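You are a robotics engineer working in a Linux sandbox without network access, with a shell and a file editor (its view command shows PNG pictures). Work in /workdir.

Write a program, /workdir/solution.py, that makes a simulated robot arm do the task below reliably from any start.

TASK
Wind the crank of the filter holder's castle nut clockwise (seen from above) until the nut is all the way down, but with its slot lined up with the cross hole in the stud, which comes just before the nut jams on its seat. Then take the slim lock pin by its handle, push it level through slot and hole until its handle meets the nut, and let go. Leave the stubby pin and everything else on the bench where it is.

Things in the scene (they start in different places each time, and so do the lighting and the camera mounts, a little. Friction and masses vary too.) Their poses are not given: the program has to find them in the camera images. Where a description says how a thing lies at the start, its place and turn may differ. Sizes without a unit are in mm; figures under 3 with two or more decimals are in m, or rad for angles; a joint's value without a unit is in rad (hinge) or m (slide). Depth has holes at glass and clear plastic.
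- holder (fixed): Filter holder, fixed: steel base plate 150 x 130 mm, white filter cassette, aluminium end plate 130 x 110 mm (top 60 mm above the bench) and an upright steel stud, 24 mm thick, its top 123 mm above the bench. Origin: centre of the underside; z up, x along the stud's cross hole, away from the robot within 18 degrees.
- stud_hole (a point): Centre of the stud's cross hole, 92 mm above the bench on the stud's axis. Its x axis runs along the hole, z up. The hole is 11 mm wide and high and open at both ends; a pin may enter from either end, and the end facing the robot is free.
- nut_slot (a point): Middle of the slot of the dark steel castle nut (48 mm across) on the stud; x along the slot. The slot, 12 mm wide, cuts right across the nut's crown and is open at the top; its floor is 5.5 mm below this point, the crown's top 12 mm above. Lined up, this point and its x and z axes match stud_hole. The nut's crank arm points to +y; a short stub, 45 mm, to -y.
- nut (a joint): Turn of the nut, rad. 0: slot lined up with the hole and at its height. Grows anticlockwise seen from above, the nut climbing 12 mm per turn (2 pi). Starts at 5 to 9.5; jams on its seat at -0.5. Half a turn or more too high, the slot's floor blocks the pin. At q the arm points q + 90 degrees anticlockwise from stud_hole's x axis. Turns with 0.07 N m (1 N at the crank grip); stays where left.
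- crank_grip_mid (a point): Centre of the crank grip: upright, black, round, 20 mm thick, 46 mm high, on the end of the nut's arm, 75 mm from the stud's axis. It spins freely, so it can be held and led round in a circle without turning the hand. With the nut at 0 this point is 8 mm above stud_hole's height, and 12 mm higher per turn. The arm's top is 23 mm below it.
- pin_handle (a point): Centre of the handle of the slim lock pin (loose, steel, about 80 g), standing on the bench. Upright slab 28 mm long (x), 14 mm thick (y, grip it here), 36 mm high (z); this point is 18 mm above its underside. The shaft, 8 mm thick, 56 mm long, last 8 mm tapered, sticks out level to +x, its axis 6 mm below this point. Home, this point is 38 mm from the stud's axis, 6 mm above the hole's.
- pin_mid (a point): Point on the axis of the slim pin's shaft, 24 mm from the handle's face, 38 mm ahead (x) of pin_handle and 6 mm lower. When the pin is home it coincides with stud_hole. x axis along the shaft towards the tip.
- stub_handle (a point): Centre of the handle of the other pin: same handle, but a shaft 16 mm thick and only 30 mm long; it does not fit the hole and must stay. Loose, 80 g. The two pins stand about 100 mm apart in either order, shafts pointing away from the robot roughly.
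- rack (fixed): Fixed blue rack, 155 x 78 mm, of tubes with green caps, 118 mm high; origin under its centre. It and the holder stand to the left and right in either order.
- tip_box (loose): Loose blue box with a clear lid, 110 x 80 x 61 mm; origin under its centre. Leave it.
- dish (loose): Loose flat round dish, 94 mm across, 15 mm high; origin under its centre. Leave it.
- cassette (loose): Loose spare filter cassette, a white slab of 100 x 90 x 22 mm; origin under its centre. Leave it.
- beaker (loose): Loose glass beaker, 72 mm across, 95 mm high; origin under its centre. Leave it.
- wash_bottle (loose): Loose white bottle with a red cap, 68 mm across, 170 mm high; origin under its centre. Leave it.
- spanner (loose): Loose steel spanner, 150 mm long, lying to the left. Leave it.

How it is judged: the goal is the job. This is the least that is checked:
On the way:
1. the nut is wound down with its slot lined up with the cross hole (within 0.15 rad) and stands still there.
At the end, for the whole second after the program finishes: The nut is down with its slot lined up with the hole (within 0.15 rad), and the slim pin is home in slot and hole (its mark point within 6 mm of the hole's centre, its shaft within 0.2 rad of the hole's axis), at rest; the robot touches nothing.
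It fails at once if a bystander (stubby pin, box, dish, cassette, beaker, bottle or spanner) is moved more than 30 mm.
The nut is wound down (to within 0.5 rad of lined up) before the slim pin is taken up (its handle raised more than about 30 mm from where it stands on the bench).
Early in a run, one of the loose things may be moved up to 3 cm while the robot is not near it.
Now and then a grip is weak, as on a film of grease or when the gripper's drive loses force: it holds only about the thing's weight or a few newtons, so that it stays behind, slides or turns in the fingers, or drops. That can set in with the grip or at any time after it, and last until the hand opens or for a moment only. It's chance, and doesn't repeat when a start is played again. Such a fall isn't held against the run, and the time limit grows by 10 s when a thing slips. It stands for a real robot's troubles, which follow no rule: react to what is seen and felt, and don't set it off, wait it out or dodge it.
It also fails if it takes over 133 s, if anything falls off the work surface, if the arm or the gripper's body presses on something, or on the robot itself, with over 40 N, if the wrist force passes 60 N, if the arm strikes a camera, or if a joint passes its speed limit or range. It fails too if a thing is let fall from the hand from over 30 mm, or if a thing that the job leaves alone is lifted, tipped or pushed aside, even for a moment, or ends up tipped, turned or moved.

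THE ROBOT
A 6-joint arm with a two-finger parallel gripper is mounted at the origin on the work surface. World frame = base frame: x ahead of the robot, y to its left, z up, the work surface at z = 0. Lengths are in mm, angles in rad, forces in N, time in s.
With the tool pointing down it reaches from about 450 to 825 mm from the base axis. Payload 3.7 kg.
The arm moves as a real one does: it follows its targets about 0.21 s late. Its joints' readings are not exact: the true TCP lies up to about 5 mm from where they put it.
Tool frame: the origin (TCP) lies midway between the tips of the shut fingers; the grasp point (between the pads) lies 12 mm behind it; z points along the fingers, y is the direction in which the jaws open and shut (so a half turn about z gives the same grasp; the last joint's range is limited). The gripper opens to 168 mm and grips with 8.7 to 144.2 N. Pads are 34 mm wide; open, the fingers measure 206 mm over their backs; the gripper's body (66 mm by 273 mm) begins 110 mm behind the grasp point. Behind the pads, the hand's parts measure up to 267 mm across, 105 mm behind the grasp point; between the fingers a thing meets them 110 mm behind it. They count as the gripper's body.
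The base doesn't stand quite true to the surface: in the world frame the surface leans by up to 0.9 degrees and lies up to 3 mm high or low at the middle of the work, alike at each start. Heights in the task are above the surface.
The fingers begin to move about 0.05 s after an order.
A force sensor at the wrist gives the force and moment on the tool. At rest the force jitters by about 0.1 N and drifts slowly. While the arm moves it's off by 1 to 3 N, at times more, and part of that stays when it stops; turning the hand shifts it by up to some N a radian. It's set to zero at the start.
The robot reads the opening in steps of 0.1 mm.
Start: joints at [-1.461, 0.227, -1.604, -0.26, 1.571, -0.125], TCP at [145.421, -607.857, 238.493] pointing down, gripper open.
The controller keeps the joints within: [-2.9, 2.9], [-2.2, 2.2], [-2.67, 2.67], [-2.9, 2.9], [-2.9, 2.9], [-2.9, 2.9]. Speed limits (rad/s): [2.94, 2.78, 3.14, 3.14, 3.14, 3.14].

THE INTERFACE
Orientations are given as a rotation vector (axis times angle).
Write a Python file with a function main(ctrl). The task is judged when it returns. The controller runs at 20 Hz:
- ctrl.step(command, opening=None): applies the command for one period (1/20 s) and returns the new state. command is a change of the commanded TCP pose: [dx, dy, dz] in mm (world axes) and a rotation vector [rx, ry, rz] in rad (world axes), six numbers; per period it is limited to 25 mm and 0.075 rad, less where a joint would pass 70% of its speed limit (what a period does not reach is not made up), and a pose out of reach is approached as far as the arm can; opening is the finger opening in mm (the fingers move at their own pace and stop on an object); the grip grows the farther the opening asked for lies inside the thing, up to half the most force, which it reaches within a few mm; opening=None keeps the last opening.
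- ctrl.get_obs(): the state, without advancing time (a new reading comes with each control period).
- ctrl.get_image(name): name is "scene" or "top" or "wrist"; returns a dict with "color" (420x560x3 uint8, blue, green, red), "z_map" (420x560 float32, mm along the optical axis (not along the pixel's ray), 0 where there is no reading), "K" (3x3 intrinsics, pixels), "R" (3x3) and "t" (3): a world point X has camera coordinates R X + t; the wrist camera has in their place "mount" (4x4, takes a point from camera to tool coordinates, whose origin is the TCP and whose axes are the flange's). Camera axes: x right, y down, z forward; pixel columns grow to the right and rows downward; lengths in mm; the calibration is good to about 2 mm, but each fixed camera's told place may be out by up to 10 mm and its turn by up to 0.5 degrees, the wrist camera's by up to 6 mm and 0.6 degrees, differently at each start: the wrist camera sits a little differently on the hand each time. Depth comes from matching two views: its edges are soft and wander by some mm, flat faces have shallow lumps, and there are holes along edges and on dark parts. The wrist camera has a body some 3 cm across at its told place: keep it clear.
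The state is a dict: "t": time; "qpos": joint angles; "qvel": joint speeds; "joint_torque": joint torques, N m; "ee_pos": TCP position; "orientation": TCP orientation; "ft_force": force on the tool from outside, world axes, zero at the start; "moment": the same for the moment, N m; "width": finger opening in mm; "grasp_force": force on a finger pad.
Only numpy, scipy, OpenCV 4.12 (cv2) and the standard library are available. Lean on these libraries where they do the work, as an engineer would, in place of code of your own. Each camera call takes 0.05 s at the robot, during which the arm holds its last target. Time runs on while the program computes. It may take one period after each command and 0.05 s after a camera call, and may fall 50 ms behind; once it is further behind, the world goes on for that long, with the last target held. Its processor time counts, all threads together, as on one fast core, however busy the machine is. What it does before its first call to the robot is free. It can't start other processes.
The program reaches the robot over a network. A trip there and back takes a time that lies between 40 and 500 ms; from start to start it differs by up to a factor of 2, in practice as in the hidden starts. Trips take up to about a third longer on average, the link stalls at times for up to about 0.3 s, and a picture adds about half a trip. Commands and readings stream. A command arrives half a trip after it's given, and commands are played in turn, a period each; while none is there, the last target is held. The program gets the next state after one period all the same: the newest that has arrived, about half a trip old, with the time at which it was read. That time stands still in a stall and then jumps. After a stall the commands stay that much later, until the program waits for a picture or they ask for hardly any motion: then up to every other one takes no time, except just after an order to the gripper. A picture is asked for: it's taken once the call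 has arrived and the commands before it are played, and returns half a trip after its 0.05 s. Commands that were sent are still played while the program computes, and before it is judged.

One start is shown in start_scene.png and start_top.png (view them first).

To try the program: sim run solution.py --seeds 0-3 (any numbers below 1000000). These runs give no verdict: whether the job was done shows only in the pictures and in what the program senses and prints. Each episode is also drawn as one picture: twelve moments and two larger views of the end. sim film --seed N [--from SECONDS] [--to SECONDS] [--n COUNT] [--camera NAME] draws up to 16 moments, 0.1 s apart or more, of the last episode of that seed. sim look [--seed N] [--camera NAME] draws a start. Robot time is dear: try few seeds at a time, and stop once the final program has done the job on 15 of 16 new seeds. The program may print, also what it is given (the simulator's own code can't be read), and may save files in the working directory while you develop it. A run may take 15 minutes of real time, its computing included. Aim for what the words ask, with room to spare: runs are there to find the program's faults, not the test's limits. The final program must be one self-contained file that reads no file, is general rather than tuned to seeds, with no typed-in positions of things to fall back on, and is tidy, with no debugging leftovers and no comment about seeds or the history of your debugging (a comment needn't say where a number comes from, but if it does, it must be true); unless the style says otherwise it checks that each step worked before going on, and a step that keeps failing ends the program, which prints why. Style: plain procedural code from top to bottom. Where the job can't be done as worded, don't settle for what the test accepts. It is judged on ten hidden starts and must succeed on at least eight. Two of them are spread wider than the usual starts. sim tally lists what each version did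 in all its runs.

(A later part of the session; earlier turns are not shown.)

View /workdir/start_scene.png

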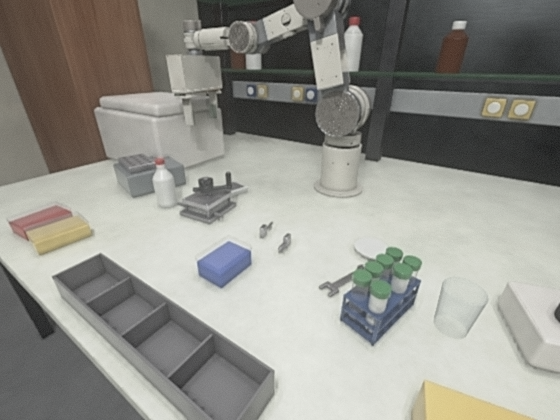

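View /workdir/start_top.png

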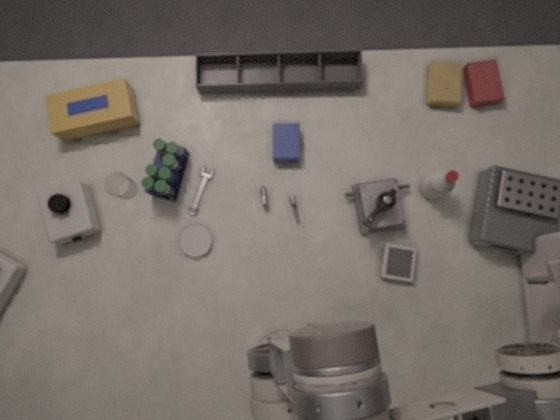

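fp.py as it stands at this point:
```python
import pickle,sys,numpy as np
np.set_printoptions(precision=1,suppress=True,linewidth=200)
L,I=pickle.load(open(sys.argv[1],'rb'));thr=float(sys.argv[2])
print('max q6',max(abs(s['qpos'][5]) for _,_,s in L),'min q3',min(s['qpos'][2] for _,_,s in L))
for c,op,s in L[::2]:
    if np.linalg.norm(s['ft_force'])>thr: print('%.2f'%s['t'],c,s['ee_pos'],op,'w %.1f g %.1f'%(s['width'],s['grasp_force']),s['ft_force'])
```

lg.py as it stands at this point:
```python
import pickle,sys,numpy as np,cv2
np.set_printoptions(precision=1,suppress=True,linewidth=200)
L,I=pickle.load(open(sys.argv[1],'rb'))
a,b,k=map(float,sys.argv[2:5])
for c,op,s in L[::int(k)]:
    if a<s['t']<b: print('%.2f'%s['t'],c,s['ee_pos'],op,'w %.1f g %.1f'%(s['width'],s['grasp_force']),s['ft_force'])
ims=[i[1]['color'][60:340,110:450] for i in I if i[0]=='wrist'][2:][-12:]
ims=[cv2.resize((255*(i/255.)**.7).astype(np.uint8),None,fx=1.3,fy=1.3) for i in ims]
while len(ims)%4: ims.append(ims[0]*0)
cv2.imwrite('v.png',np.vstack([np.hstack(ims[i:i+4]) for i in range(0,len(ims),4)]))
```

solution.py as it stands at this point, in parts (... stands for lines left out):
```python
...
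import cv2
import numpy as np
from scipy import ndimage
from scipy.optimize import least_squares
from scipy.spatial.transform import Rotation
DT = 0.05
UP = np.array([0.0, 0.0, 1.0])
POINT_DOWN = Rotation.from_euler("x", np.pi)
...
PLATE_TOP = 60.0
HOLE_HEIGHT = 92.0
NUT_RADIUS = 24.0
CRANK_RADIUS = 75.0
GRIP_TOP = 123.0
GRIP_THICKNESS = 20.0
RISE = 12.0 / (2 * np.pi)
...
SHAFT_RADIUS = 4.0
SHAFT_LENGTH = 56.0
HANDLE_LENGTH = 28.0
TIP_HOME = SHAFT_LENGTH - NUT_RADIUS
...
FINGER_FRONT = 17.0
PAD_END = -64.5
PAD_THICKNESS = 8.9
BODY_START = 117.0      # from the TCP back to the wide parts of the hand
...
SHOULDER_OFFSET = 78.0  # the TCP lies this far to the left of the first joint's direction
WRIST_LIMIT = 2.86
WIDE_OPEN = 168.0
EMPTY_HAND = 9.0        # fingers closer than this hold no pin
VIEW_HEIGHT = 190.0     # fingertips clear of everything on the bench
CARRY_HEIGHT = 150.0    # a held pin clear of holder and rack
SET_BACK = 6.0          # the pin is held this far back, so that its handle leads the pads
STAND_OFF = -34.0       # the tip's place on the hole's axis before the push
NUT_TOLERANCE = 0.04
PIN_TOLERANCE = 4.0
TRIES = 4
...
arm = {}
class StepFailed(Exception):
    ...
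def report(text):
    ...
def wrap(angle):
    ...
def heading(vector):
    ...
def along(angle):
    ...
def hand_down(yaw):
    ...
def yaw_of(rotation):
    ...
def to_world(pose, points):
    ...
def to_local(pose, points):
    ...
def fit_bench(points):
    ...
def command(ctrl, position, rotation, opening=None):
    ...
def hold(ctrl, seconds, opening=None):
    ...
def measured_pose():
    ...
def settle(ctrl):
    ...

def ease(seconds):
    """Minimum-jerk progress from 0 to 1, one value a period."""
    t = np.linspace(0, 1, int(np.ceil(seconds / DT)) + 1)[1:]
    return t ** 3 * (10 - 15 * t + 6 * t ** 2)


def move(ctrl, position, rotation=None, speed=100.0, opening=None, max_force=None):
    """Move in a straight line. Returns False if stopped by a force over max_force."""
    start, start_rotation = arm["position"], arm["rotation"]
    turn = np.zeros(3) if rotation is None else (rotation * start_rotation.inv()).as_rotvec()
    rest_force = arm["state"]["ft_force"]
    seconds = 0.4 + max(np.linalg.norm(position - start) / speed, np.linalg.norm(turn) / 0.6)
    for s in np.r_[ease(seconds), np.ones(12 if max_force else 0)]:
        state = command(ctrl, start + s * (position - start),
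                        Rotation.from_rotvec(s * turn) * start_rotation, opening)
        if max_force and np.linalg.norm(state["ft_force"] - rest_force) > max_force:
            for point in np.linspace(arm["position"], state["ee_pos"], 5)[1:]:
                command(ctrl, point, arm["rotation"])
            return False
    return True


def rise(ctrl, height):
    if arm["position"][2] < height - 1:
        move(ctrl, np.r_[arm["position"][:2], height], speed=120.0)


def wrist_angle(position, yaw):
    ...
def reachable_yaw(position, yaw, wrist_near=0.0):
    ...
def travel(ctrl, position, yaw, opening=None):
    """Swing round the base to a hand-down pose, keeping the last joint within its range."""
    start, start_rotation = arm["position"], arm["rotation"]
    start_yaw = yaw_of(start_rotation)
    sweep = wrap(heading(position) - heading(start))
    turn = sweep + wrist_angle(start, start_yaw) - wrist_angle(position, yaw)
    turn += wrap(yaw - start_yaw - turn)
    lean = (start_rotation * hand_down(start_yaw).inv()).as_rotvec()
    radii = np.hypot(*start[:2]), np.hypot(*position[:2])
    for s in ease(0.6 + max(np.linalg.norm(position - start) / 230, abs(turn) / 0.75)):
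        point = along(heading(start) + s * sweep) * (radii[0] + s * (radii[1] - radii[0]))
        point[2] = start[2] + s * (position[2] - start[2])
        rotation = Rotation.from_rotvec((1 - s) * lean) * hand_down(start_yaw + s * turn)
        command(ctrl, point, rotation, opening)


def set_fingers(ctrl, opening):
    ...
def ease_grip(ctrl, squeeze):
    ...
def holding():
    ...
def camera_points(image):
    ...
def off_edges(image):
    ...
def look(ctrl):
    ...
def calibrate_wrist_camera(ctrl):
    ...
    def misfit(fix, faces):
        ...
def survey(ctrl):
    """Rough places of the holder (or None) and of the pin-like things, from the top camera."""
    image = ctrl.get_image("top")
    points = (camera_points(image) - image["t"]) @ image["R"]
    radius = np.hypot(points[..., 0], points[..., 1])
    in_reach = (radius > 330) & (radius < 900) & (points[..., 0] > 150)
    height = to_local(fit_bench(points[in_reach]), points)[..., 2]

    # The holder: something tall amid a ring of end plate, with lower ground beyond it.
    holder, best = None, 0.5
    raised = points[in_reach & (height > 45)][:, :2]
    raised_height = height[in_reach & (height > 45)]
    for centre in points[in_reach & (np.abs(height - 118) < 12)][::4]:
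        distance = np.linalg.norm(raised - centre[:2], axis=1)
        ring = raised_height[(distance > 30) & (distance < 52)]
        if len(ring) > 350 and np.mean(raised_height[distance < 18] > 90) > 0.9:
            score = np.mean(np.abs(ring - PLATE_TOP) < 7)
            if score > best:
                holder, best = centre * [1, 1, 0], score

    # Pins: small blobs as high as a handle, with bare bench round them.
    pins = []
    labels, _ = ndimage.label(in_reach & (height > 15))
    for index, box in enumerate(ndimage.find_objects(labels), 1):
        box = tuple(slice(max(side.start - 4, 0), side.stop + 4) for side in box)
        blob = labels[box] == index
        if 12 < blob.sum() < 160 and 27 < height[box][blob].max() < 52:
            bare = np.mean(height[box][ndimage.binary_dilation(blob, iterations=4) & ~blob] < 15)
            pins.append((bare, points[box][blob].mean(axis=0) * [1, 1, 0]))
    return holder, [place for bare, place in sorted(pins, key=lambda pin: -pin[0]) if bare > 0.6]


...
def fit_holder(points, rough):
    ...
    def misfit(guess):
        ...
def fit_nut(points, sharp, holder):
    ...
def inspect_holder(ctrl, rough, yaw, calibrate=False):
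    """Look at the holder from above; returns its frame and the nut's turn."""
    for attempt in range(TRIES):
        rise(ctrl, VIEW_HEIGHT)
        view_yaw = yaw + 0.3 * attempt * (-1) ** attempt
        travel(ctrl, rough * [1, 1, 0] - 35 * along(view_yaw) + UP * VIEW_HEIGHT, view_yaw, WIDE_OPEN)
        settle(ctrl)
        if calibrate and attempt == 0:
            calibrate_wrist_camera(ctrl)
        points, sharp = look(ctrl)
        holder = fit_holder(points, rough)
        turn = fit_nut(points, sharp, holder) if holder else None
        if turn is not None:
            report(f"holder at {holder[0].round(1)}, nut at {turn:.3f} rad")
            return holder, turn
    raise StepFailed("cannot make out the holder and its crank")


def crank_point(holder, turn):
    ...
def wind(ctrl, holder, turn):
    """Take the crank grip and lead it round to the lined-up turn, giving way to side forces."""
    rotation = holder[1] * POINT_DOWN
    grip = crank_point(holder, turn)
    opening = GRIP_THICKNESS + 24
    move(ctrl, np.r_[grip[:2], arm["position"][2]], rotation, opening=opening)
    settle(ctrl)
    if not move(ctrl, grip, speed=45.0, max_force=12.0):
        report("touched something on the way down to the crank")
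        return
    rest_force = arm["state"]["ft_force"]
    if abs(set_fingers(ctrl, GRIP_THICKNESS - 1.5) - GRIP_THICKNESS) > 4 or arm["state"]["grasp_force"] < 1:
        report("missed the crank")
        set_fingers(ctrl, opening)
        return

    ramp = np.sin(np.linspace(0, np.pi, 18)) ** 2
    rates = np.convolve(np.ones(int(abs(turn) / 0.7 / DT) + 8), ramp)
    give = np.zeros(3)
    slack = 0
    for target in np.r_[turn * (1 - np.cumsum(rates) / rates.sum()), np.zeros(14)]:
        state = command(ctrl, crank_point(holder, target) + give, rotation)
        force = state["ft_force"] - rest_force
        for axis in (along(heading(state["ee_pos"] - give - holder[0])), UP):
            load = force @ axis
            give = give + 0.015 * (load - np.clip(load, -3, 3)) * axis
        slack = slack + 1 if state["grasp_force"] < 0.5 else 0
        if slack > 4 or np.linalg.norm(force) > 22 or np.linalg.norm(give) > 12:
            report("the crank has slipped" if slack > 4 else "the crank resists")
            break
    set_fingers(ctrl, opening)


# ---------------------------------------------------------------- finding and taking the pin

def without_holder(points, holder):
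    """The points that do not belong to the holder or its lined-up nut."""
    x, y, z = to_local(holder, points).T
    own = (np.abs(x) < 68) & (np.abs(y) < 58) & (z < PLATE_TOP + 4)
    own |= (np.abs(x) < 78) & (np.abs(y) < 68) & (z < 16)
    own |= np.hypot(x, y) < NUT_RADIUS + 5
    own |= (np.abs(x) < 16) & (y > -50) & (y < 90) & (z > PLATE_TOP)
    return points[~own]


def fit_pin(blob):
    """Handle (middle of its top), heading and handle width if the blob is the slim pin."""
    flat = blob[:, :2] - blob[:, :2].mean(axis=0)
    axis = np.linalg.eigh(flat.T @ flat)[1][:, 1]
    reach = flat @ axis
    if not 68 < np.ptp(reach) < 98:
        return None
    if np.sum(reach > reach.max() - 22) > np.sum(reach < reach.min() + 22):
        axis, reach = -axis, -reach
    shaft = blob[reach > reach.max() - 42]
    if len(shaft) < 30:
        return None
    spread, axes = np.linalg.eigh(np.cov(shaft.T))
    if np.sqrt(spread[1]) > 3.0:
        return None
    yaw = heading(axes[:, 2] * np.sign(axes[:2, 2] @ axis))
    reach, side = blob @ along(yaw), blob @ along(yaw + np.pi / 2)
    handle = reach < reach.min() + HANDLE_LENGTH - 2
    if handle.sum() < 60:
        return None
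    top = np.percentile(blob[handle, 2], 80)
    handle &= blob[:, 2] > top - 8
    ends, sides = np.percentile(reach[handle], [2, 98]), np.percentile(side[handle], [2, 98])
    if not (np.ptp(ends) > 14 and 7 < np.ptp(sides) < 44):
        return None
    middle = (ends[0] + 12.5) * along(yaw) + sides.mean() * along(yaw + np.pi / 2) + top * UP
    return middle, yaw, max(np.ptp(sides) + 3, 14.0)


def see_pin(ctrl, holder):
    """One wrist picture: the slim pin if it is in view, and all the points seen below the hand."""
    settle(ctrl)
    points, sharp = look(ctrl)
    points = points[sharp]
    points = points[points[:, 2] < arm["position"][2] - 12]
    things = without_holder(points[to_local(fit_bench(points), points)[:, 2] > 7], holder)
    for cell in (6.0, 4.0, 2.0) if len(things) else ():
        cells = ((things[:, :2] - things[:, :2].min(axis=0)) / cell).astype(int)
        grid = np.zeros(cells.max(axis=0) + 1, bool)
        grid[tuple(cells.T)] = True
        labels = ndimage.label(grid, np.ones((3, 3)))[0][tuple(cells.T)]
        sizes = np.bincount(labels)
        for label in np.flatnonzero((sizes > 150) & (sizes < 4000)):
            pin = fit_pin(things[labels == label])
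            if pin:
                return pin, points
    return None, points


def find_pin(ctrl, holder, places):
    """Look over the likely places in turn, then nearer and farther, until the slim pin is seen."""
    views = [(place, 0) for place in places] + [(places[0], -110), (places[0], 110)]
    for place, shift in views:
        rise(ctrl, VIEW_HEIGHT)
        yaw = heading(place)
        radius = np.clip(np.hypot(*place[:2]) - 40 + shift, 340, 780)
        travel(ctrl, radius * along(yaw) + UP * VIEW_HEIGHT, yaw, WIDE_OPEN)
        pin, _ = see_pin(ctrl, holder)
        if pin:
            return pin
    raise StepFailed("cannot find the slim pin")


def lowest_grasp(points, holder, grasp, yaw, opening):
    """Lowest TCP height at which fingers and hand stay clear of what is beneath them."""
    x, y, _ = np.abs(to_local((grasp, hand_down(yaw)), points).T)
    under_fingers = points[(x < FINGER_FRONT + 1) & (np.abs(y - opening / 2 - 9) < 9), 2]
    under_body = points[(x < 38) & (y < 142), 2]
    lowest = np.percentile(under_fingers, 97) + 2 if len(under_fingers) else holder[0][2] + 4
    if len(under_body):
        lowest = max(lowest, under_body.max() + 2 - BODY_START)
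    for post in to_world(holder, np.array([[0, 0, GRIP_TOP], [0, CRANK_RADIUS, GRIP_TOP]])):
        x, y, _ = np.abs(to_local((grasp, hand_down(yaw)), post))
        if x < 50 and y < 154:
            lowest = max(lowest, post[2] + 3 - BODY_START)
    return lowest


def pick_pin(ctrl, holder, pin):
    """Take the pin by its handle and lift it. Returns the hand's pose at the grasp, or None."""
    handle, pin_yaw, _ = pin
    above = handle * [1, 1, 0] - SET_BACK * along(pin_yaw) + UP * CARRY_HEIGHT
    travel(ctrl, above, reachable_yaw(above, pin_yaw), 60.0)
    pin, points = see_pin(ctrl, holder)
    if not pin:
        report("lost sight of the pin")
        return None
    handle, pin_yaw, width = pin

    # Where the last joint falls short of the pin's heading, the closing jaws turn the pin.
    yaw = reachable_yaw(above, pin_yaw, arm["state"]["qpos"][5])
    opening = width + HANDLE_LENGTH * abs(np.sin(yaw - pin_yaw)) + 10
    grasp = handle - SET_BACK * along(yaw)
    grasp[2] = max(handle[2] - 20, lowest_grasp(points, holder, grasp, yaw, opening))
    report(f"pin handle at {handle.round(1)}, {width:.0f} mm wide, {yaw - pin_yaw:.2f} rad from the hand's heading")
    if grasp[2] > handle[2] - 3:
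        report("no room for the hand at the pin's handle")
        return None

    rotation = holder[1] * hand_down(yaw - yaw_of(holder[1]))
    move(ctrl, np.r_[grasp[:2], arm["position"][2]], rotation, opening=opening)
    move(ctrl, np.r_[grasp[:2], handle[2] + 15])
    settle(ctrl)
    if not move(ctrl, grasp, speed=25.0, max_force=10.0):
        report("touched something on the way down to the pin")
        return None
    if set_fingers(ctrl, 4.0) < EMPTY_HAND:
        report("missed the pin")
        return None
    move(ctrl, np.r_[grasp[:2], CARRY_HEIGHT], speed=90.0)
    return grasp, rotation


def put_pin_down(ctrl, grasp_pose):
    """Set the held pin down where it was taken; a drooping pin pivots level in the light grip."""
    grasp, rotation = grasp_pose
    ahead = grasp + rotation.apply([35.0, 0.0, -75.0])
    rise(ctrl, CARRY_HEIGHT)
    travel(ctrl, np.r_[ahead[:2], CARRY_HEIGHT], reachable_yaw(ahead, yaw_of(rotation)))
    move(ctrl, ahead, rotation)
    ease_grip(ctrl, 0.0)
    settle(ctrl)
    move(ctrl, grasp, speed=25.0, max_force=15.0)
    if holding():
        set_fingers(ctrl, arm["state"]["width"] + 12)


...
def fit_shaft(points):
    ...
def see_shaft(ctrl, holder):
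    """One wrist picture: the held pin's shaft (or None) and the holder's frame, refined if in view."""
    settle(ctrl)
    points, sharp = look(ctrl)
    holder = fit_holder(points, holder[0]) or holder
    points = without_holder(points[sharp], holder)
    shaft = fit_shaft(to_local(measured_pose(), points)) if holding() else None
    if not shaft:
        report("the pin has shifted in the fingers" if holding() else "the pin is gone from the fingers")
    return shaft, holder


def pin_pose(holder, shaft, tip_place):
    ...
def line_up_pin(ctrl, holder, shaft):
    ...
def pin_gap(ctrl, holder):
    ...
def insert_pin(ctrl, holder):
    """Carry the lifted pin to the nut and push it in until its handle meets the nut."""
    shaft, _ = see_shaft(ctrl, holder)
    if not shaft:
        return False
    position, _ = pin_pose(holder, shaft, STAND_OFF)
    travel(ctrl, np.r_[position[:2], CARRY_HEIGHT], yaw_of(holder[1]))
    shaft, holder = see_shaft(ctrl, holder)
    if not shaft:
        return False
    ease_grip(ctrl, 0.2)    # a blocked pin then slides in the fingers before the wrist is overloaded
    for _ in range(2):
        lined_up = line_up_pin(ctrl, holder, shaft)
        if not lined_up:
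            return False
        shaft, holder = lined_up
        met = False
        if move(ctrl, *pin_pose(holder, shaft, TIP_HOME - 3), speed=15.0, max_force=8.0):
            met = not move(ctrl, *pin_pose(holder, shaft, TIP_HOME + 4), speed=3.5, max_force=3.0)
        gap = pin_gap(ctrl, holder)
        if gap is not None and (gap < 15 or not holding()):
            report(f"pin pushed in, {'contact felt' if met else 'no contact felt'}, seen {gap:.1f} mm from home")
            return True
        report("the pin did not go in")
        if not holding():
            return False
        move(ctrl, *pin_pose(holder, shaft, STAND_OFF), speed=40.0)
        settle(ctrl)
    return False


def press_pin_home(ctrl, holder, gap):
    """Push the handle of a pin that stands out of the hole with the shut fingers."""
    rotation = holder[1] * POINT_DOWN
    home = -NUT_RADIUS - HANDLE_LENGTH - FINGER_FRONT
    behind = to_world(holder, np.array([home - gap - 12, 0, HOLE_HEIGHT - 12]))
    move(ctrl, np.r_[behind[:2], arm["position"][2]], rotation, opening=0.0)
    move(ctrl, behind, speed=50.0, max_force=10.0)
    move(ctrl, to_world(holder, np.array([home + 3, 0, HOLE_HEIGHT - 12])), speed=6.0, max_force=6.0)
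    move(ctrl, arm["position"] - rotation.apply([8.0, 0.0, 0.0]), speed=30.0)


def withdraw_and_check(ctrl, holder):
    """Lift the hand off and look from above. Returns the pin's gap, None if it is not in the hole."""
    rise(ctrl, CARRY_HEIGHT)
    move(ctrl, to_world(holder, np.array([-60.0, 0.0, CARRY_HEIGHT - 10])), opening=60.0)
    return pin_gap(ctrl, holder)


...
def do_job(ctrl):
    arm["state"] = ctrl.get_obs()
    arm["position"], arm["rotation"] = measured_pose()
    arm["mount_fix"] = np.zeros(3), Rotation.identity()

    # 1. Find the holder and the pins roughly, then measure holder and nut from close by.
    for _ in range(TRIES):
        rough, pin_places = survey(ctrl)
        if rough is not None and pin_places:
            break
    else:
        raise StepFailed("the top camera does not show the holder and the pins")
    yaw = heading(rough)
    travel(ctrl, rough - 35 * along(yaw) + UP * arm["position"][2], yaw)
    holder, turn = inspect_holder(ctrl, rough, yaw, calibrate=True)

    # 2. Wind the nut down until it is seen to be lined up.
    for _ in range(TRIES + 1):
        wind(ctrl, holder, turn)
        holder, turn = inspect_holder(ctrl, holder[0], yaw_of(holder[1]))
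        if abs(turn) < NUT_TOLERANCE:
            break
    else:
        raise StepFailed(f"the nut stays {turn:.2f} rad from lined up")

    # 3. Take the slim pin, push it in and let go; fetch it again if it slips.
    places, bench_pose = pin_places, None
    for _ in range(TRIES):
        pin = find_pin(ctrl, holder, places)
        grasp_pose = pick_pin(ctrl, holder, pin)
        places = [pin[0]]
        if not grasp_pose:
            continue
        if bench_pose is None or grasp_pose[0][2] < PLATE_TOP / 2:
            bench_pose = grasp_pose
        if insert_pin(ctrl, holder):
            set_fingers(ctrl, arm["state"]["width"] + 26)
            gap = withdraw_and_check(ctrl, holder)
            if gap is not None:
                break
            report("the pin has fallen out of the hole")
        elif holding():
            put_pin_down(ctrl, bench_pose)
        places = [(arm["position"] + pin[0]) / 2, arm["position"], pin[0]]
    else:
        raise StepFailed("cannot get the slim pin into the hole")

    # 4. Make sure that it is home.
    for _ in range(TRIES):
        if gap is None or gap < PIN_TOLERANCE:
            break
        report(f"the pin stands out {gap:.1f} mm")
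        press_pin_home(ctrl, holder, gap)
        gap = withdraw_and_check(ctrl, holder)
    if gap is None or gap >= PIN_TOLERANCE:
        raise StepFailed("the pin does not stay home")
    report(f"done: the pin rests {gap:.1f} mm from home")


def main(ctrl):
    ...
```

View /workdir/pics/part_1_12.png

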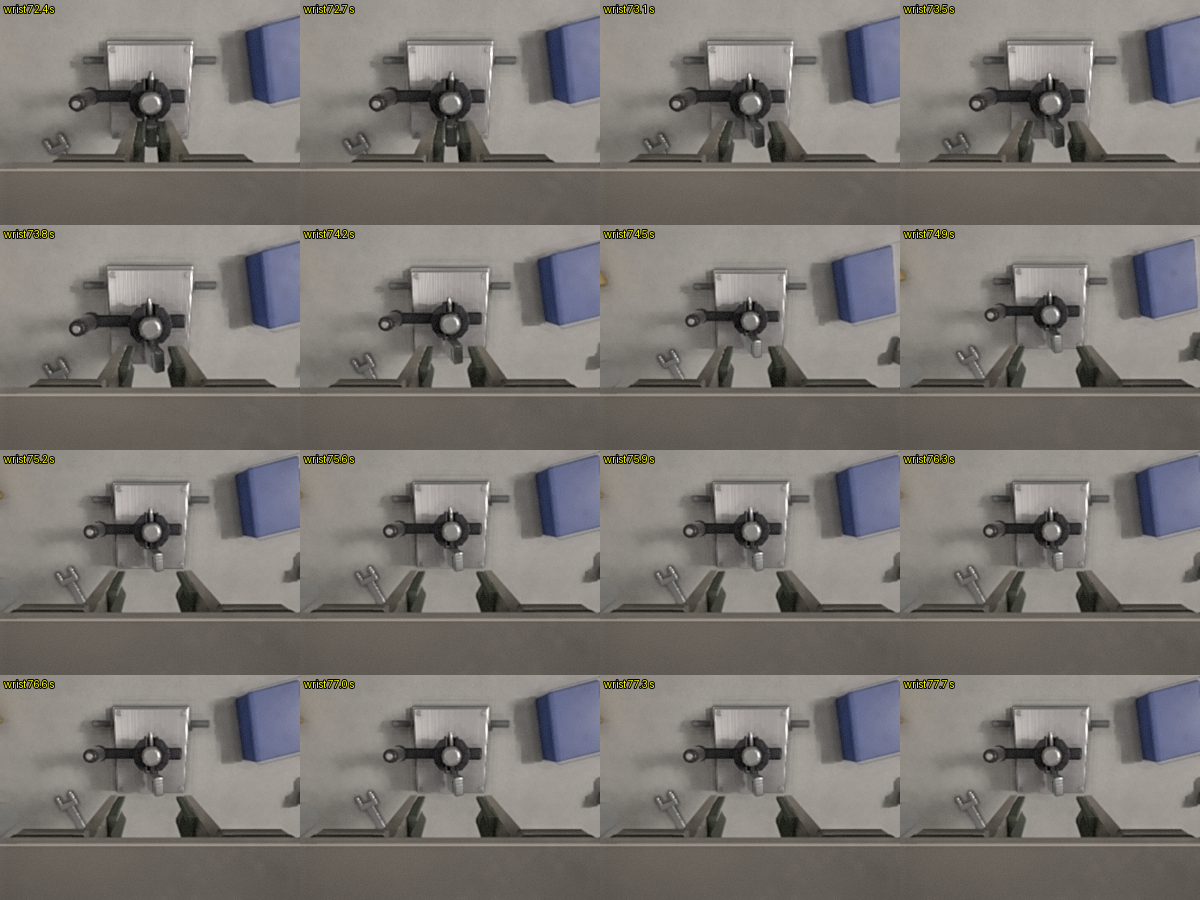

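```bash
cd /workdir; python3 - <<'E'
s=open('solution.py').read()
def rep(a,b):
    global s
    assert s.count(a)==1,(a,s.count(a))
    s=s.replace(a,b)
a=s.index('def ease(');b=s.index('def move(')
s=s[:a]+'''def ease(cruise, ramp):
    """Progress from 0 to 1, one value a period: steady for cruise seconds, smoothed over ramp."""
    window = np.sin(np.linspace(0, np.pi, round(ramp / DT) + 2)[1:-1]) ** 2
    rates = np.convolve(np.ones(int(cruise / DT) + 1), window)
    return np.cumsum(rates) / rates.sum()


'''+s[b:]
rep('''    seconds = 0.4 + max(np.linalg.norm(position - start) / speed, np.linalg.norm(turn) / 0.6)
    for s in np.r_[ease(seconds), np.ones(12 if max_force else 0)]:''','''    cruise = max(np.linalg.norm(position - start) / speed, np.linalg.norm(turn) / 0.6)
    for s in np.r_[ease(cruise, 0.7 if speed > 30 else 0.3), np.ones(10 if max_force else 0)]:''')
rep("speed=100.0, opening=None","speed=150.0, opening=None")
rep("height], speed=120.0)","height])")
rep('''    for s in ease(0.6 + max(np.linalg.norm(position - start) / 230, abs(turn) / 0.75)):''','''    for s in ease(max(np.linalg.norm(position - start) / 330, abs(turn) / 1.3, abs(turn - sweep) / 1.3), 1.0):''')
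rep('''    ramp = np.sin(np.linspace(0, np.pi, 18)) ** 2
    rates = np.convolve(np.ones(int(abs(turn) / 0.7 / DT) + 8), ramp)
''','')
rep("turn * (1 - np.cumsum(rates) / rates.sum())","turn * (1 - ease(0.3 + abs(turn) / 0.8, 0.9))")
rep("move(ctrl, grip, speed=45.0","move(ctrl, grip, speed=60.0")
rep('''    if not move(ctrl, grasp, speed=25.0, max_force=10.0):''','''    if not move(ctrl, grasp, speed=30.0, max_force=10.0):''')
rep("CARRY_HEIGHT], speed=90.0)","CARRY_HEIGHT], speed=120.0)")
rep('''    rise(ctrl, CARRY_HEIGHT)
    travel(ctrl, np.r_[ahead[:2], CARRY_HEIGHT], reachable_yaw(ahead, yaw_of(rotation)))
    move(ctrl, ahead, rotation)
    ease_grip(ctrl, 0.0)
    settle(ctrl)
''','''    rise(ctrl, CARRY_HEIGHT)
    travel(ctrl, np.r_[ahead[:2], CARRY_HEIGHT], reachable_yaw(ahead, yaw_of(rotation)))
    ease_grip(ctrl, 0.0)
    move(ctrl, ahead, rotation, speed=60.0, max_force=15.0)
''')
rep("move(ctrl, grasp, speed=25.0, max_force=15.0)","move(ctrl, grasp, speed=35.0, max_force=20.0)")
rep("TIP_HOME - 3), speed=15.0","TIP_HOME - 1.5), speed=16.0")
rep("TIP_HOME + 4), speed=3.5, max_force=3.0","TIP_HOME + 3.5), speed=1.5, max_force=2.5")
rep("speed=6.0, max_force=6.0","speed=4.0, max_force=5.0")
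rep('''f"holder at {holder[0].round(1)}, nut''','''f"holder at {holder[0].round().astype(int)}, nut''')
rep("{handle.round(1)}","{handle.round().astype(int)}")
open('solution.py','w').write(s)
E
cat solution.py rec.py > dev.py; sim run dev.py --seeds 1,8,14
```

```text
seed 1: ran (72.17 s, 0.86 s of it while the program computed)
  peaks (forces smoothed over 0.04 s; joint_speed as a share of its limit): {'wrist_N': 13.71, 'joint_speed': 0.39}
  printed:
      9.3 s  wrist camera corrected by [ 3.7  4.5 -0.6] mm
     10.1 s  holder at [593 309  -1], nut at 6.814 rad
     31.4 s  holder at [593 309  -1], nut at -0.006 rad
     39.3 s  pin handle at [574  26  36], 14 mm wide, 0.00 rad from the hand's heading
     65.9 s  pin pushed in, contact felt, seen -1.0 mm from home
     70.5 s  done: the pin rests 2.0 mm from home
    /workdir/data/r_211437.pkl
seed 8: ran (66.19 s, 0.84 s of it while the program computed)
  peaks (forces smoothed over 0.04 s; joint_speed as a share of its limit): {'wrist_N': 8.07, 'joint_speed': 0.4}
  printed:
      6.9 s  wrist camera corrected by [2.7 1.9 0.2] mm
      7.4 s  holder at [ 551 -158    1], nut at 7.663 rad
     28.9 s  holder at [ 551 -158    1], nut at -0.002 rad
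     36.0 s  pin handle at [491 -42  37], 14 mm wide, -0.29 rad from the hand's heading
     60.8 s  pin pushed in, contact felt, seen -0.1 mm from home
     64.7 s  done: the pin rests 2.2 mm from home
    /workdir/data/r_211414.pkl
seed 14: ran (51.33 s, 0.58 s of it while the program computed)
  peaks (forces smoothed over 0.04 s; joint_speed as a share of its limit): {'wrist_N': 5.76, 'joint_speed': 0.4}
  printed:
      8.7 s  wrist camera corrected by [ 3.4 -0.7 -0.1] mm
      9.4 s  holder at [595 158   0], nut at 7.918 rad
     31.4 s  holder at [595 157   0], nut at -0.002 rad
     38.7 s  lost sight of the pin
     49.7 s  giving up: cannot find the slim pin
    /workdir/data/r_211259.pkl
seed 1 drawn, picture: /workdir/pics/film_12_1.png
seed 8 drawn, picture: /workdir/pics/film_12_8.png
seed 14 drawn, picture: /workdir/pics/film_12_14.png
3 run
```

```bash
cd /workdir; cat > e5.py <<'E'
import pickle,sys,types
import solution as S
from solution import *
S.settle=lambda c:None
L,I=pickle.load(open(sys.argv[1],'rb'))
def C(i):
    arm['mount_fix']=I[i][3]
    return types.SimpleNamespace(get_image=lambda n:I[i][1],get_obs=lambda:I[i][2])
rough,pl=survey(C(0));print(rough,pl)
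p,s=look(C(5));h=fit_holder(p,rough)
out=[]
for i in map(int,sys.argv[2:]):
    pin,pts=see_pin(C(i),h);print(i,I[i][2]['t'],I[i][2]['ee_pos'].round(),pin)
    th=without_holder(pts[to_local(fit_bench(pts),pts)[:,2]>7],h);c=I[i][2]['ee_pos']
    can=np.zeros((420,560,3),np.uint8);col=cv2.applyColorMap(np.clip(th[:,2]*4,0,255).astype(np.uint8),cv2.COLORMAP_TURBO)[:,0]
    u=(280-(th[:,1]-c[1])*1.3).astype(int);v=(230-(th[:,0]-c[0])*1.3).astype(int);k=(u>=0)&(u<560)&(v>=0)&(v<420);can[v[k],u[k]]=col[k]
    out.append(np.vstack([I[i][1]['color'],can]))
cv2.imwrite('v.png',np.hstack(out))
E
python3 e5.py data/r_211259.pkl 6 7 8;python3 fp.py data/r_211414.pkl 7; python3 lg.py data/r_211414.pkl 38.5 42 3; cp v.png v2.png;  python3 e5.py data/r_211259.pkl 6 7 8 >/dev/null
```

View /workdir/v.png

View /workdir/v2.png

```text
[584.7497986 169.2189907   0.       ] [array([487.44117917, -68.61074606,   0.        ]), array([282.3216053, 764.6192025,   0.       ]), array([593.19854617,  58.08475382,   0.        ])]
6 34.65 [448. -63. 190.] (array([ 334.5814301 , -324.39679681,   26.31721749]), np.float64(1.0390726108323278), np.float64(20.63623917904289))
7 38.6667 [ 332. -330.  150.] None
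8 43.675 [ 306. -297.  190.] None
max q6 2.860595188832794 min q3 -2.3958439786054098
38.64 [496.6 -45.5  52.4] [497.1 -45.6  53.4] None w 32.1 g 0.0 [0.4 1.8 0.1]
38.79 [496.6 -45.5  52.4] [496.9 -45.5  52.9] None w 32.1 g 0.0 [0.4 1.6 0. ]
38.94 [496.6 -45.5  51.2] [496.7 -45.5  52.6] None w 32.1 g 0.0 [ 0.4  1.7 -0. ]
39.09 [496.6 -45.5  47.3] [496.6 -45.4  52.5] None w 32.1 g 0.0 [0.4 1.8 0.1]
39.24 [496.6 -45.5  42.9] [496.7 -45.4  52.4] None w 32.1 g 0.0 [0.2 1.7 0. ]
39.39 [496.6 -45.5  38.5] [496.9 -45.5  51.1] None w 32.1 g 0.0 [0.4 1.4 0.6]
39.53 [496.6 -45.5  34.1] [496.6 -45.5  47.5] None w 32.1 g 0.0 [ 0.9  1.3 -0.2]
39.69 [496.6 -45.5  29.8] [496.4 -45.4  42.8] None w 32.1 g 0.0 [0.4 2.  0.3]
39.84 [496.6 -45.5  25.4] [496.5 -45.4  38.6] None w 32.1 g 0.0 [0.2 2.  0.3]
39.98 [496.6 -45.5  21. ] [496.6 -45.5  34.6] None w 32.1 g 0.0 [ 0.4  1.9 -0.2]
40.13 [496.6 -45.5  17.8] [496.6 -45.5  30.2] None w 32.1 g 0.0 [0.5 1.5 0. ]
40.29 [496.6 -45.5  17.4] [496.6 -45.5  25.6] None w 32.1 g 0.0 [ 0.5  1.8 -0.4]
40.44 [496.6 -45.5  17.4] [496.5 -45.5  21.3] None w 32.1 g 0.0 [ 0.5  1.7 -0.5]
40.59 [496.6 -45.5  17.4] [496.2 -45.4  18.1] None w 32.1 g 0.0 [ 0.3  1.6 -0.3]
40.73 [496.6 -45.5  17.4] [496.5 -45.5  17.6] 4.0 w 32.1 g 0.0 [ 0.5  1.9 -0.2]
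40.88 [496.6 -45.5  17.4] [496.8 -45.5  17.8] 4.0 w 32.1 g 0.0 [0.5 1.7 0.1]
41.04 [496.6 -45.5  17.4] [496.7 -45.5  17.6] 4.0 w 32.1 g 0.0 [ 0.3  1.7 -0. ]
41.19 [496.6 -45.5  17.4] [496.6 -45.5  17.4] 4.0 w 16.5 g 0.1 [0.3 1.7 0.1]
41.34 [496.6 -45.5  17.4] [496.6 -45.5  17.4] 4.0 w 13.7 g 72.1 [-0.   2.2  0.9]
41.49 [496.6 -45.5  17.4] [496.6 -45.5  17.4] None w 13.7 g 72.1 [-0.4  2.4  1.5]
41.64 [496.6 -45.5  18.8] [496.6 -45.5  17.4] None w 13.7 g 72.1 [-0.8  2.5  2.2]
41.79 [496.6 -45.5  25.3] [496.6 -45.5  17.4] None w 13.7 g 72.1 [-0.9  2.5  2.6]
41.94 [496.6 -45.5  38.2] [496.6 -45.5  17.4] None w 13.7 g 72.1 [-0.8  2.5  2.2]
```

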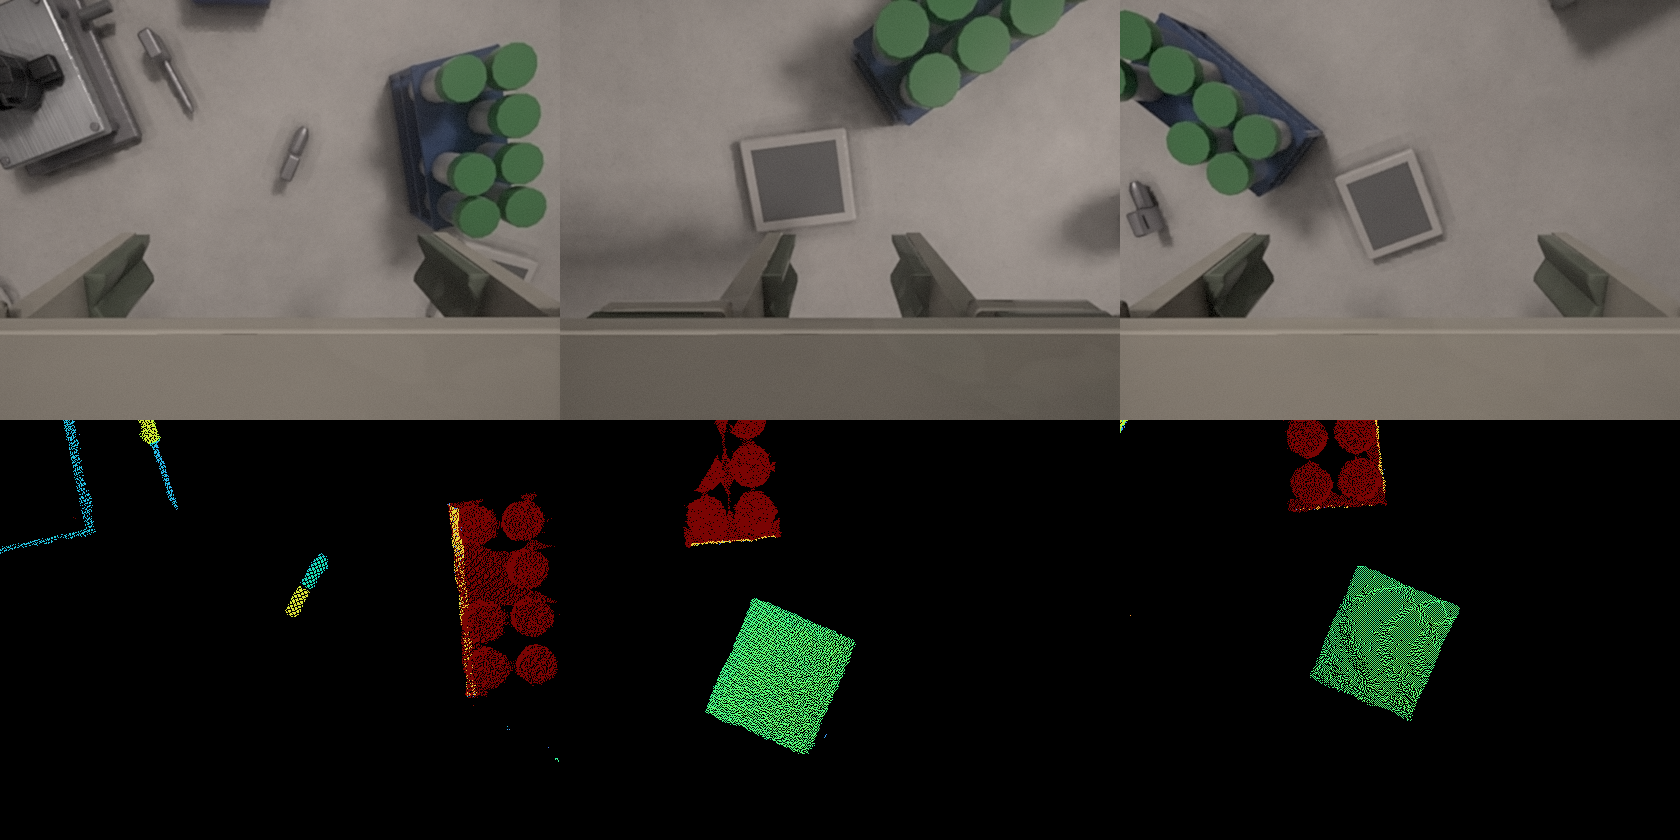

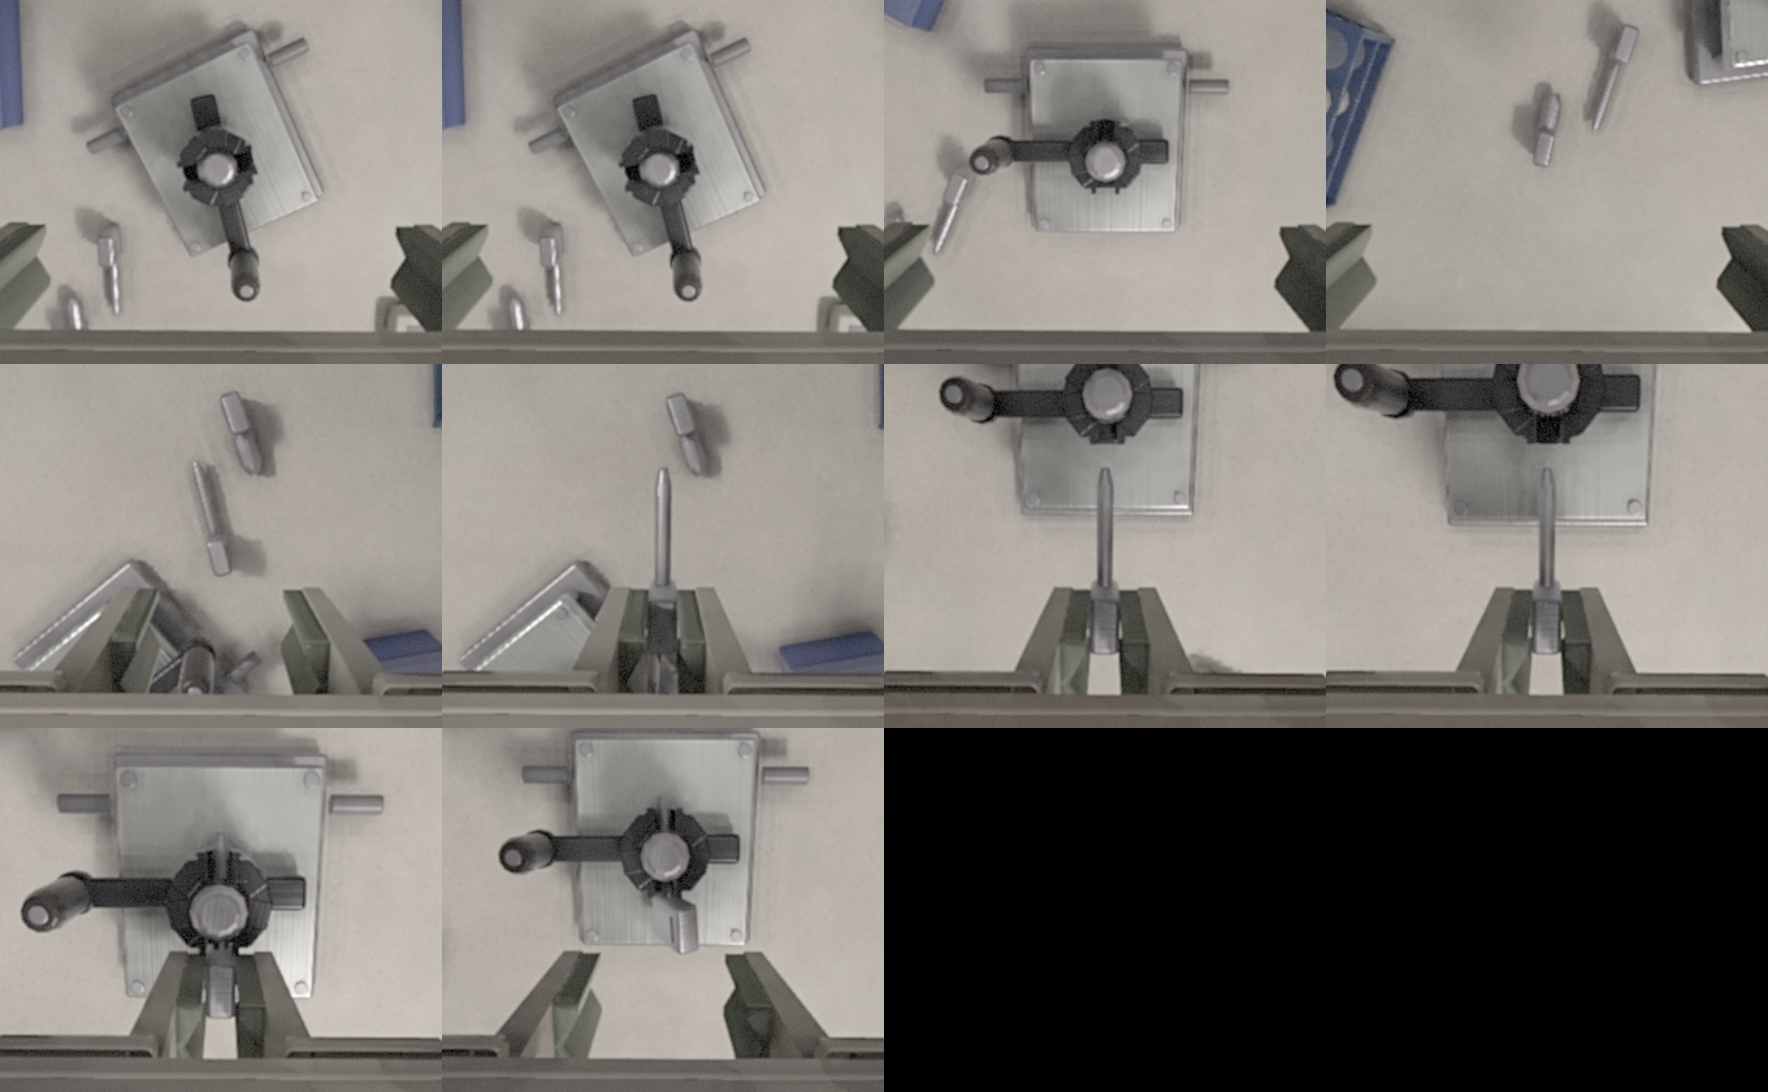

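```bash
cd /workdir; python3 - <<'E'
s=open('solution.py').read()
def rep(a,b):
    global s
    assert s.count(a)==1,(a,s.count(a))
    s=s.replace(a,b)
a=s.index('def without_holder(');b=s.index('def fit_pin(')
s=s[:a]+'''def off_holder(points, holder):
    """Mask of the points that do not belong to the holder or its lined-up nut."""
    x, y, z = np.moveaxis(to_local(holder, points), -1, 0)
    own = (np.abs(x) < 68) & (np.abs(y) < 58) & (z < PLATE_TOP + 4)
    own |= (np.abs(x) < 79) & (np.abs(y) < 69) & (z < 20)
    own |= np.hypot(x, y) < NUT_RADIUS + 5
    own |= (np.abs(x) < 16) & (y > -50) & (y < 90) & (z > PLATE_TOP)
    return ~own


'''+s[b:]
a=s.index('def see_pin(');b=s.index('def find_pin(')
s=s[:a]+'''def see_pin(ctrl, holder):
    """One wrist picture: the slim pin if it is in full view, and all the points below the hand."""
    settle(ctrl)
    points, sharp = look(ctrl)
    seen = sharp & (points[..., 2] < arm["position"][2] - 12)
    raised = seen & (to_local(fit_bench(points), points)[..., 2] > 7) & off_holder(points, holder)
    things = points[raised]
    # A blob next to something much higher, or to the picture's edge, may be partly hidden.
    beside = ndimage.maximum_filter(np.nan_to_num(points[..., 2]), 9, mode="constant", cval=1e3)[raised]
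    for cell in (6.0, 4.0, 2.0) if len(things) else ():
        cells = ((things[:, :2] - things[:, :2].min(axis=0)) / cell).astype(int)
        grid = np.zeros(cells.max(axis=0) + 1, bool)
        grid[tuple(cells.T)] = True
        labels = ndimage.label(grid, np.ones((3, 3)))[0][tuple(cells.T)]
        sizes = np.bincount(labels)
        for label in np.flatnonzero((sizes > 150) & (sizes < 4000)):
            blob = labels == label
            pin = fit_pin(things[blob])
            if pin and beside[blob].max() < pin[0][2] + 60:
                return pin, points[seen]
    return None, points[seen]


'''+s[b:]
rep('''        pin, _ = see_pin(ctrl, holder)
        if pin:
            return pin
''','''        pin, points = see_pin(ctrl, holder)
        if pin:
            return pin, points
''')
rep('''def lowest_grasp(''','''def grasp_heading(pin, points):
    """The hand's heading for the grasp.

    Where the last joint falls short of the pin's heading, the closing jaws turn the pin by
    the rest: the lesser way, unless the shaft would come close to something.
    """
    handle, pin_yaw, width = pin
    options = sorted((reachable_yaw(handle, pin_yaw, near) for near in (-1.0, 1.0)),
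                     key=lambda yaw: abs(yaw - pin_yaw))
    x, y, z = to_local((handle, Rotation.from_euler("z", pin_yaw)), points).T
    others = points[(z > -28) & ~((x > -20) & (x < 76) & (np.abs(y) < width / 2 + 4)), :2]
    for yaw in options:
        shaft = handle + np.outer([30, 45, 60, 70], along(yaw))
        if abs(yaw - pin_yaw) < 0.6 and all(np.sum(np.linalg.norm(others - point[:2], axis=1) < 11) < 5
                                            for point in shaft):
            return yaw
    return options[0]


def lowest_grasp(''')
rep("def pick_pin(ctrl, holder, pin):","def pick_pin(ctrl, holder, pin, points):")
rep('''    handle, pin_yaw, _ = pin
    above = handle * [1, 1, 0] - SET_BACK * along(pin_yaw) + UP * CARRY_HEIGHT
    travel(ctrl, above, reachable_yaw(above, pin_yaw), 60.0)
''','''    above = np.r_[pin[0][:2], CARRY_HEIGHT]
    travel(ctrl, above, grasp_heading(pin, points), 60.0)
''')
rep('''
    # Where the last joint falls short of the pin's heading, the closing jaws turn the pin.
    yaw = reachable_yaw(above,''','''    yaw = reachable_yaw(handle,''')
rep('''    points = without_holder(points[sharp], holder)
''','''    points = points[sharp & off_holder(points, holder)]
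''')
rep('''def withdraw_and_check(''','''def wait_for_rest(ctrl, holder):
    """Watch the released pin's handle, which may roll over, until it keeps still."""
    before = None
    for _ in range(8):
        points, sharp = look(ctrl)
        local = to_local(holder, points[sharp])
        x, y, z = local.T
        handle = local[(np.abs(x + 44) < 14) & (np.abs(y) < 28) & (np.abs(z - HOLE_HEIGHT) < 28)]
        if len(handle) < 30:
            raise StepFailed("the pin's handle is not at the nut")
        place = handle.mean(axis=0)
        if before is not None and np.linalg.norm(place - before) < 1.2:
            return
        before = place
        hold(ctrl, 0.4)
    raise StepFailed("the pin does not come to rest")


def withdraw_and_check(''')
rep('''        pin = find_pin(ctrl, holder, places)
        grasp_pose = pick_pin(ctrl, holder, pin)
        places = [pin[0]]
        if not grasp_pose:
            continue
''','''        pin, points = find_pin(ctrl, holder, places)
        grasp_pose = pick_pin(ctrl, holder, pin, points)
        if not grasp_pose:
            places = [pin[0]] + places
            continue
''')
rep('''    report(f"done''','''    wait_for_rest(ctrl, holder)
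    report(f"done''')
rep('''            bare = np.mean(height[box][ndimage.binary_dilation(blob, iterations=4) & ~blob] < 15)
            pins.append((bare, points[box][blob].mean(axis=0) * [1, 1, 0]))
    return holder, [place for bare, place in sorted(pins, key=lambda pin: -pin[0]) if bare > 0.6]''','''            if np.mean(height[box][ndimage.binary_dilation(blob, iterations=4) & ~blob] < 15) > 0.6:
                pins.append(points[box][blob].mean(axis=0) * [1, 1, 0])
    return holder, sorted(pins, key=lambda place: abs(heading(place)))''')
open('solution.py','w').write(s)
E
sed -i 's/th=without_holder(pts\[to_local(fit_bench(pts),pts)\[:,2\]>7\],h)/th=pts[(to_local(fit_bench(pts),pts)[:,2]>7)\&off_holder(pts,h)]/; s/\[2\]\[.ee_pos.\].round(),pin)/[2]["ee_pos"].round(),pin,pin and grasp_heading(pin,pts)-pin[1])/' e5.py
for f in 211259 211414 211437 210241 210202; do python3 e5.py data/r_$f.pkl 5 6 7; done
cat > inj.py <<'E'

# development only: disturbances made by overriding the finger order
def inject(ctrl,mode):
    import types
    st={'n':0,'done':False,'op':168.}
    def step(c,op=None):
        if op is not None: st['op']=op
        s=arm['state'];p=arm['position'];w=s['width']
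        pin=13<w<15 and s['grasp_force']>5
        if not st['done'] and st['n']==0:
            if mode=='drop' and pin and p[2]>140 and np.linalg.norm(c[:2])>6: st['n']=8;st['w']=24.
            if mode=='front' and pin and s['grasp_force']<30 and p[2]<105: st['n']=8;st['w']=24.
            if mode=='droop' and pin and p[2]>100: st['n']=1;st['w']=14.25
            if mode=='crank' and 18<w<21 and s['t']>21: st['n']=25;st['w']=42.
            if st['n']: print('inject',mode,s['t'])
        if st['n']:
            st['n']-=1;st['done']=True;st['re']=True
            return ctrl.step(c,st['w'])
        if st.pop('re',False): op=st['op']
        return ctrl.step(c,op)
    return types.SimpleNamespace(step=step,get_image=ctrl.get_image,get_obs=ctrl.get_obs)
_m2=main
def main(ctrl): _m2(inject(ctrl,MODE))
E
mk(){ (cat solution.py rec.py inj.py; echo "MODE='$1'") > dev_$1.py; }; mk drop; mk crank; mk droop; mk front
sim run dev_drop.py --seeds 14; sim run dev_droop.py --seeds 5;  sim run dev_crank.py --seeds 13
```

```text
[584.7497986 169.2189907   0.       ] [array([593.19854617,  58.08475382,   0.        ]), array([487.44117917, -68.61074606,   0.        ]), array([282.3216053, 764.6192025,   0.       ])]
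5 31.3917 [561. 150. 190.] (array([617.06054546,  42.87373067,  36.40009611]), np.float64(-2.771595847806134), 14.0) 0.0
6 34.65 [448. -63. 190.] (array([617.24877216,  37.9878904 ,  36.92692503]), np.float64(-2.829256226593884), np.float64(14.674441261875046)) 0.0
7 38.6667 [ 332. -330.  150.] None None
[ 554.86361297 -161.12742475    0.        ] [array([420.78340833,  12.37169939,   0.        ]), array([476.97491955, -48.53660971,   0.        ])]
5 28.8583 [ 517. -164.  190.] None None
6 31.7167 [381.  11. 190.] (array([492.31415796, -42.34018619,  37.8150466 ]), np.float64(2.866414125172824), 14.0) -0.2507211320032834
7 35.9917 [498. -44. 150.] (array([491.36801164, -42.49667343,  37.3589644 ]), np.float64(2.90903962541843), 14.0) 0.2690569956000419
[588.95361058 322.49560733   0.        ] [array([542.15361438,  54.22391929,   0.        ]), array([430.79305707,  71.91696209,   0.        ]), array([607.87629818, 413.99405134,   0.        ])]
5 31.3917 [559. 300. 190.] None None
6 34.9667 [391.  65. 190.] (array([571.89790389,  26.80418523,  36.40678561]), np.float64(-1.929029465180048), 14.0) 0.0
7 39.275 [574.  32. 150.] (array([573.82942058,  26.20904471,  36.15000013]), np.float64(-1.9171412132210166), 14.0) 0.0
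[634.08384484 195.11285947   0.        ] [array([876.37257067,   5.2045291 ,   0.        ]), array([557.18893984,  85.77990719,   0.        ]), array([496.20874491, -79.48391138,   0.        ])]
5 35.1167 [595. 193. 190.] (array([541.32320995,  91.5628165 ,  36.88475774]), np.float64(2.8741501545219044), 14.0) 0.0
6 38.5167 [457. -73. 190.] (array([541.6956967 ,  85.66476267,  37.09589472]), np.float64(2.7948679778837286), np.float64(14.0918940508746)) 0.0
7 44.425 [547.  84. 150.] (array([539.48993203,  89.22193848,  36.86429314]), np.float64(2.8345180637191603), 14.0) 0.0
[ 482.36571555 -247.15465105    0.        ] [array([492.35327239,  31.8076829 ,   0.        ]), array([425.26452357,  76.76899327,   0.        ])]
5 31.775 [ 452. -248.  190.] None None
6 34.9917 [386.  70. 190.] (array([513.94212545,  18.83576677,  37.31781768]), np.float64(-2.810734885367056), np.float64(14.447125938844806)) 0.0
7 40.625 [520.  21. 150.] (array([512.66746211,  16.72612758,  36.87188857]), np.float64(-2.8070542094761612), 14.0) 0.0
seed 14: ran (73.74 s, 0.78 s of it while the program computed)
  peaks (forces smoothed over 0.04 s; joint_speed as a share of its limit): {'wrist_N': 14.23, 'joint_speed': 0.41}
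  printed:
      8.7 s  wrist camera corrected by [ 3.3 -0.6 -0.1] mm
      9.4 s  holder at [594 157   0], nut at 7.922 rad
     31.5 s  holder at [595 157   0], nut at 0.002 rad
     39.1 s  pin handle at [617  41  37], 14 mm wide, 0.00 rad from the hand's heading
     65.8 s  pin pushed in, contact felt, seen 0.1 mm from home
     72.2 s  done: the pin rests 1.8 mm from home
    /workdir/data/r_212811.pkl
seed 14 drawn, picture: /workdir/pics/film_13_14.png
1 run
seed 5: ran (67.42 s, 0.75 s of it while the program computed)
  peaks (forces smoothed over 0.04 s; joint_speed as a share of its limit): {'wrist_N': 9.4, 'joint_speed': 0.23}
  printed:
      8.0 s  wrist camera corrected by [-3.1 -1.2 -4. ] mm
      8.6 s  holder at [495 222  -1], nut at 7.201 rad
     29.9 s  holder at [495 221  -1], nut at -0.013 rad
     35.7 s  pin handle at [458  65  36], 14 mm wide, 0.00 rad from the hand's heading
    inject droop 42.225
     60.3 s  pin pushed in, contact felt, seen -0.8 mm from home
     65.9 s  done: the pin rests 1.5 mm from home
    /workdir/data/r_213492.pkl
seed 5 drawn, picture: /workdir/pics/film_14_5.png
1 run
seed 13: ran (75.26 s, 0.85 s of it while the program computed)
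  peaks (forces smoothed over 0.04 s; joint_speed as a share of its limit): {'wrist_N': 9.98, 'joint_speed': 0.24}
  printed:
      7.6 s  wrist camera corrected by [ 0.9 -3.   1.4] mm
      8.1 s  holder at [378 286   1], nut at 5.527 rad
    inject crank 21.0333
     21.6 s  the crank has slipped
     26.7 s  holder at [378 284   1], nut at 0.764 rad
     39.4 s  holder at [378 285   1], nut at -0.005 rad
     45.0 s  pin handle at [510  49  37], 14 mm wide, 0.00 rad from the hand's heading
     68.4 s  pin pushed in, contact felt, seen -0.3 mm from home
     73.7 s  done: the pin rests 1.5 mm from home
    /workdir/data/r_214186.pkl
seed 13 drawn, picture: /workdir/pics/film_15_13.png
1 run
```

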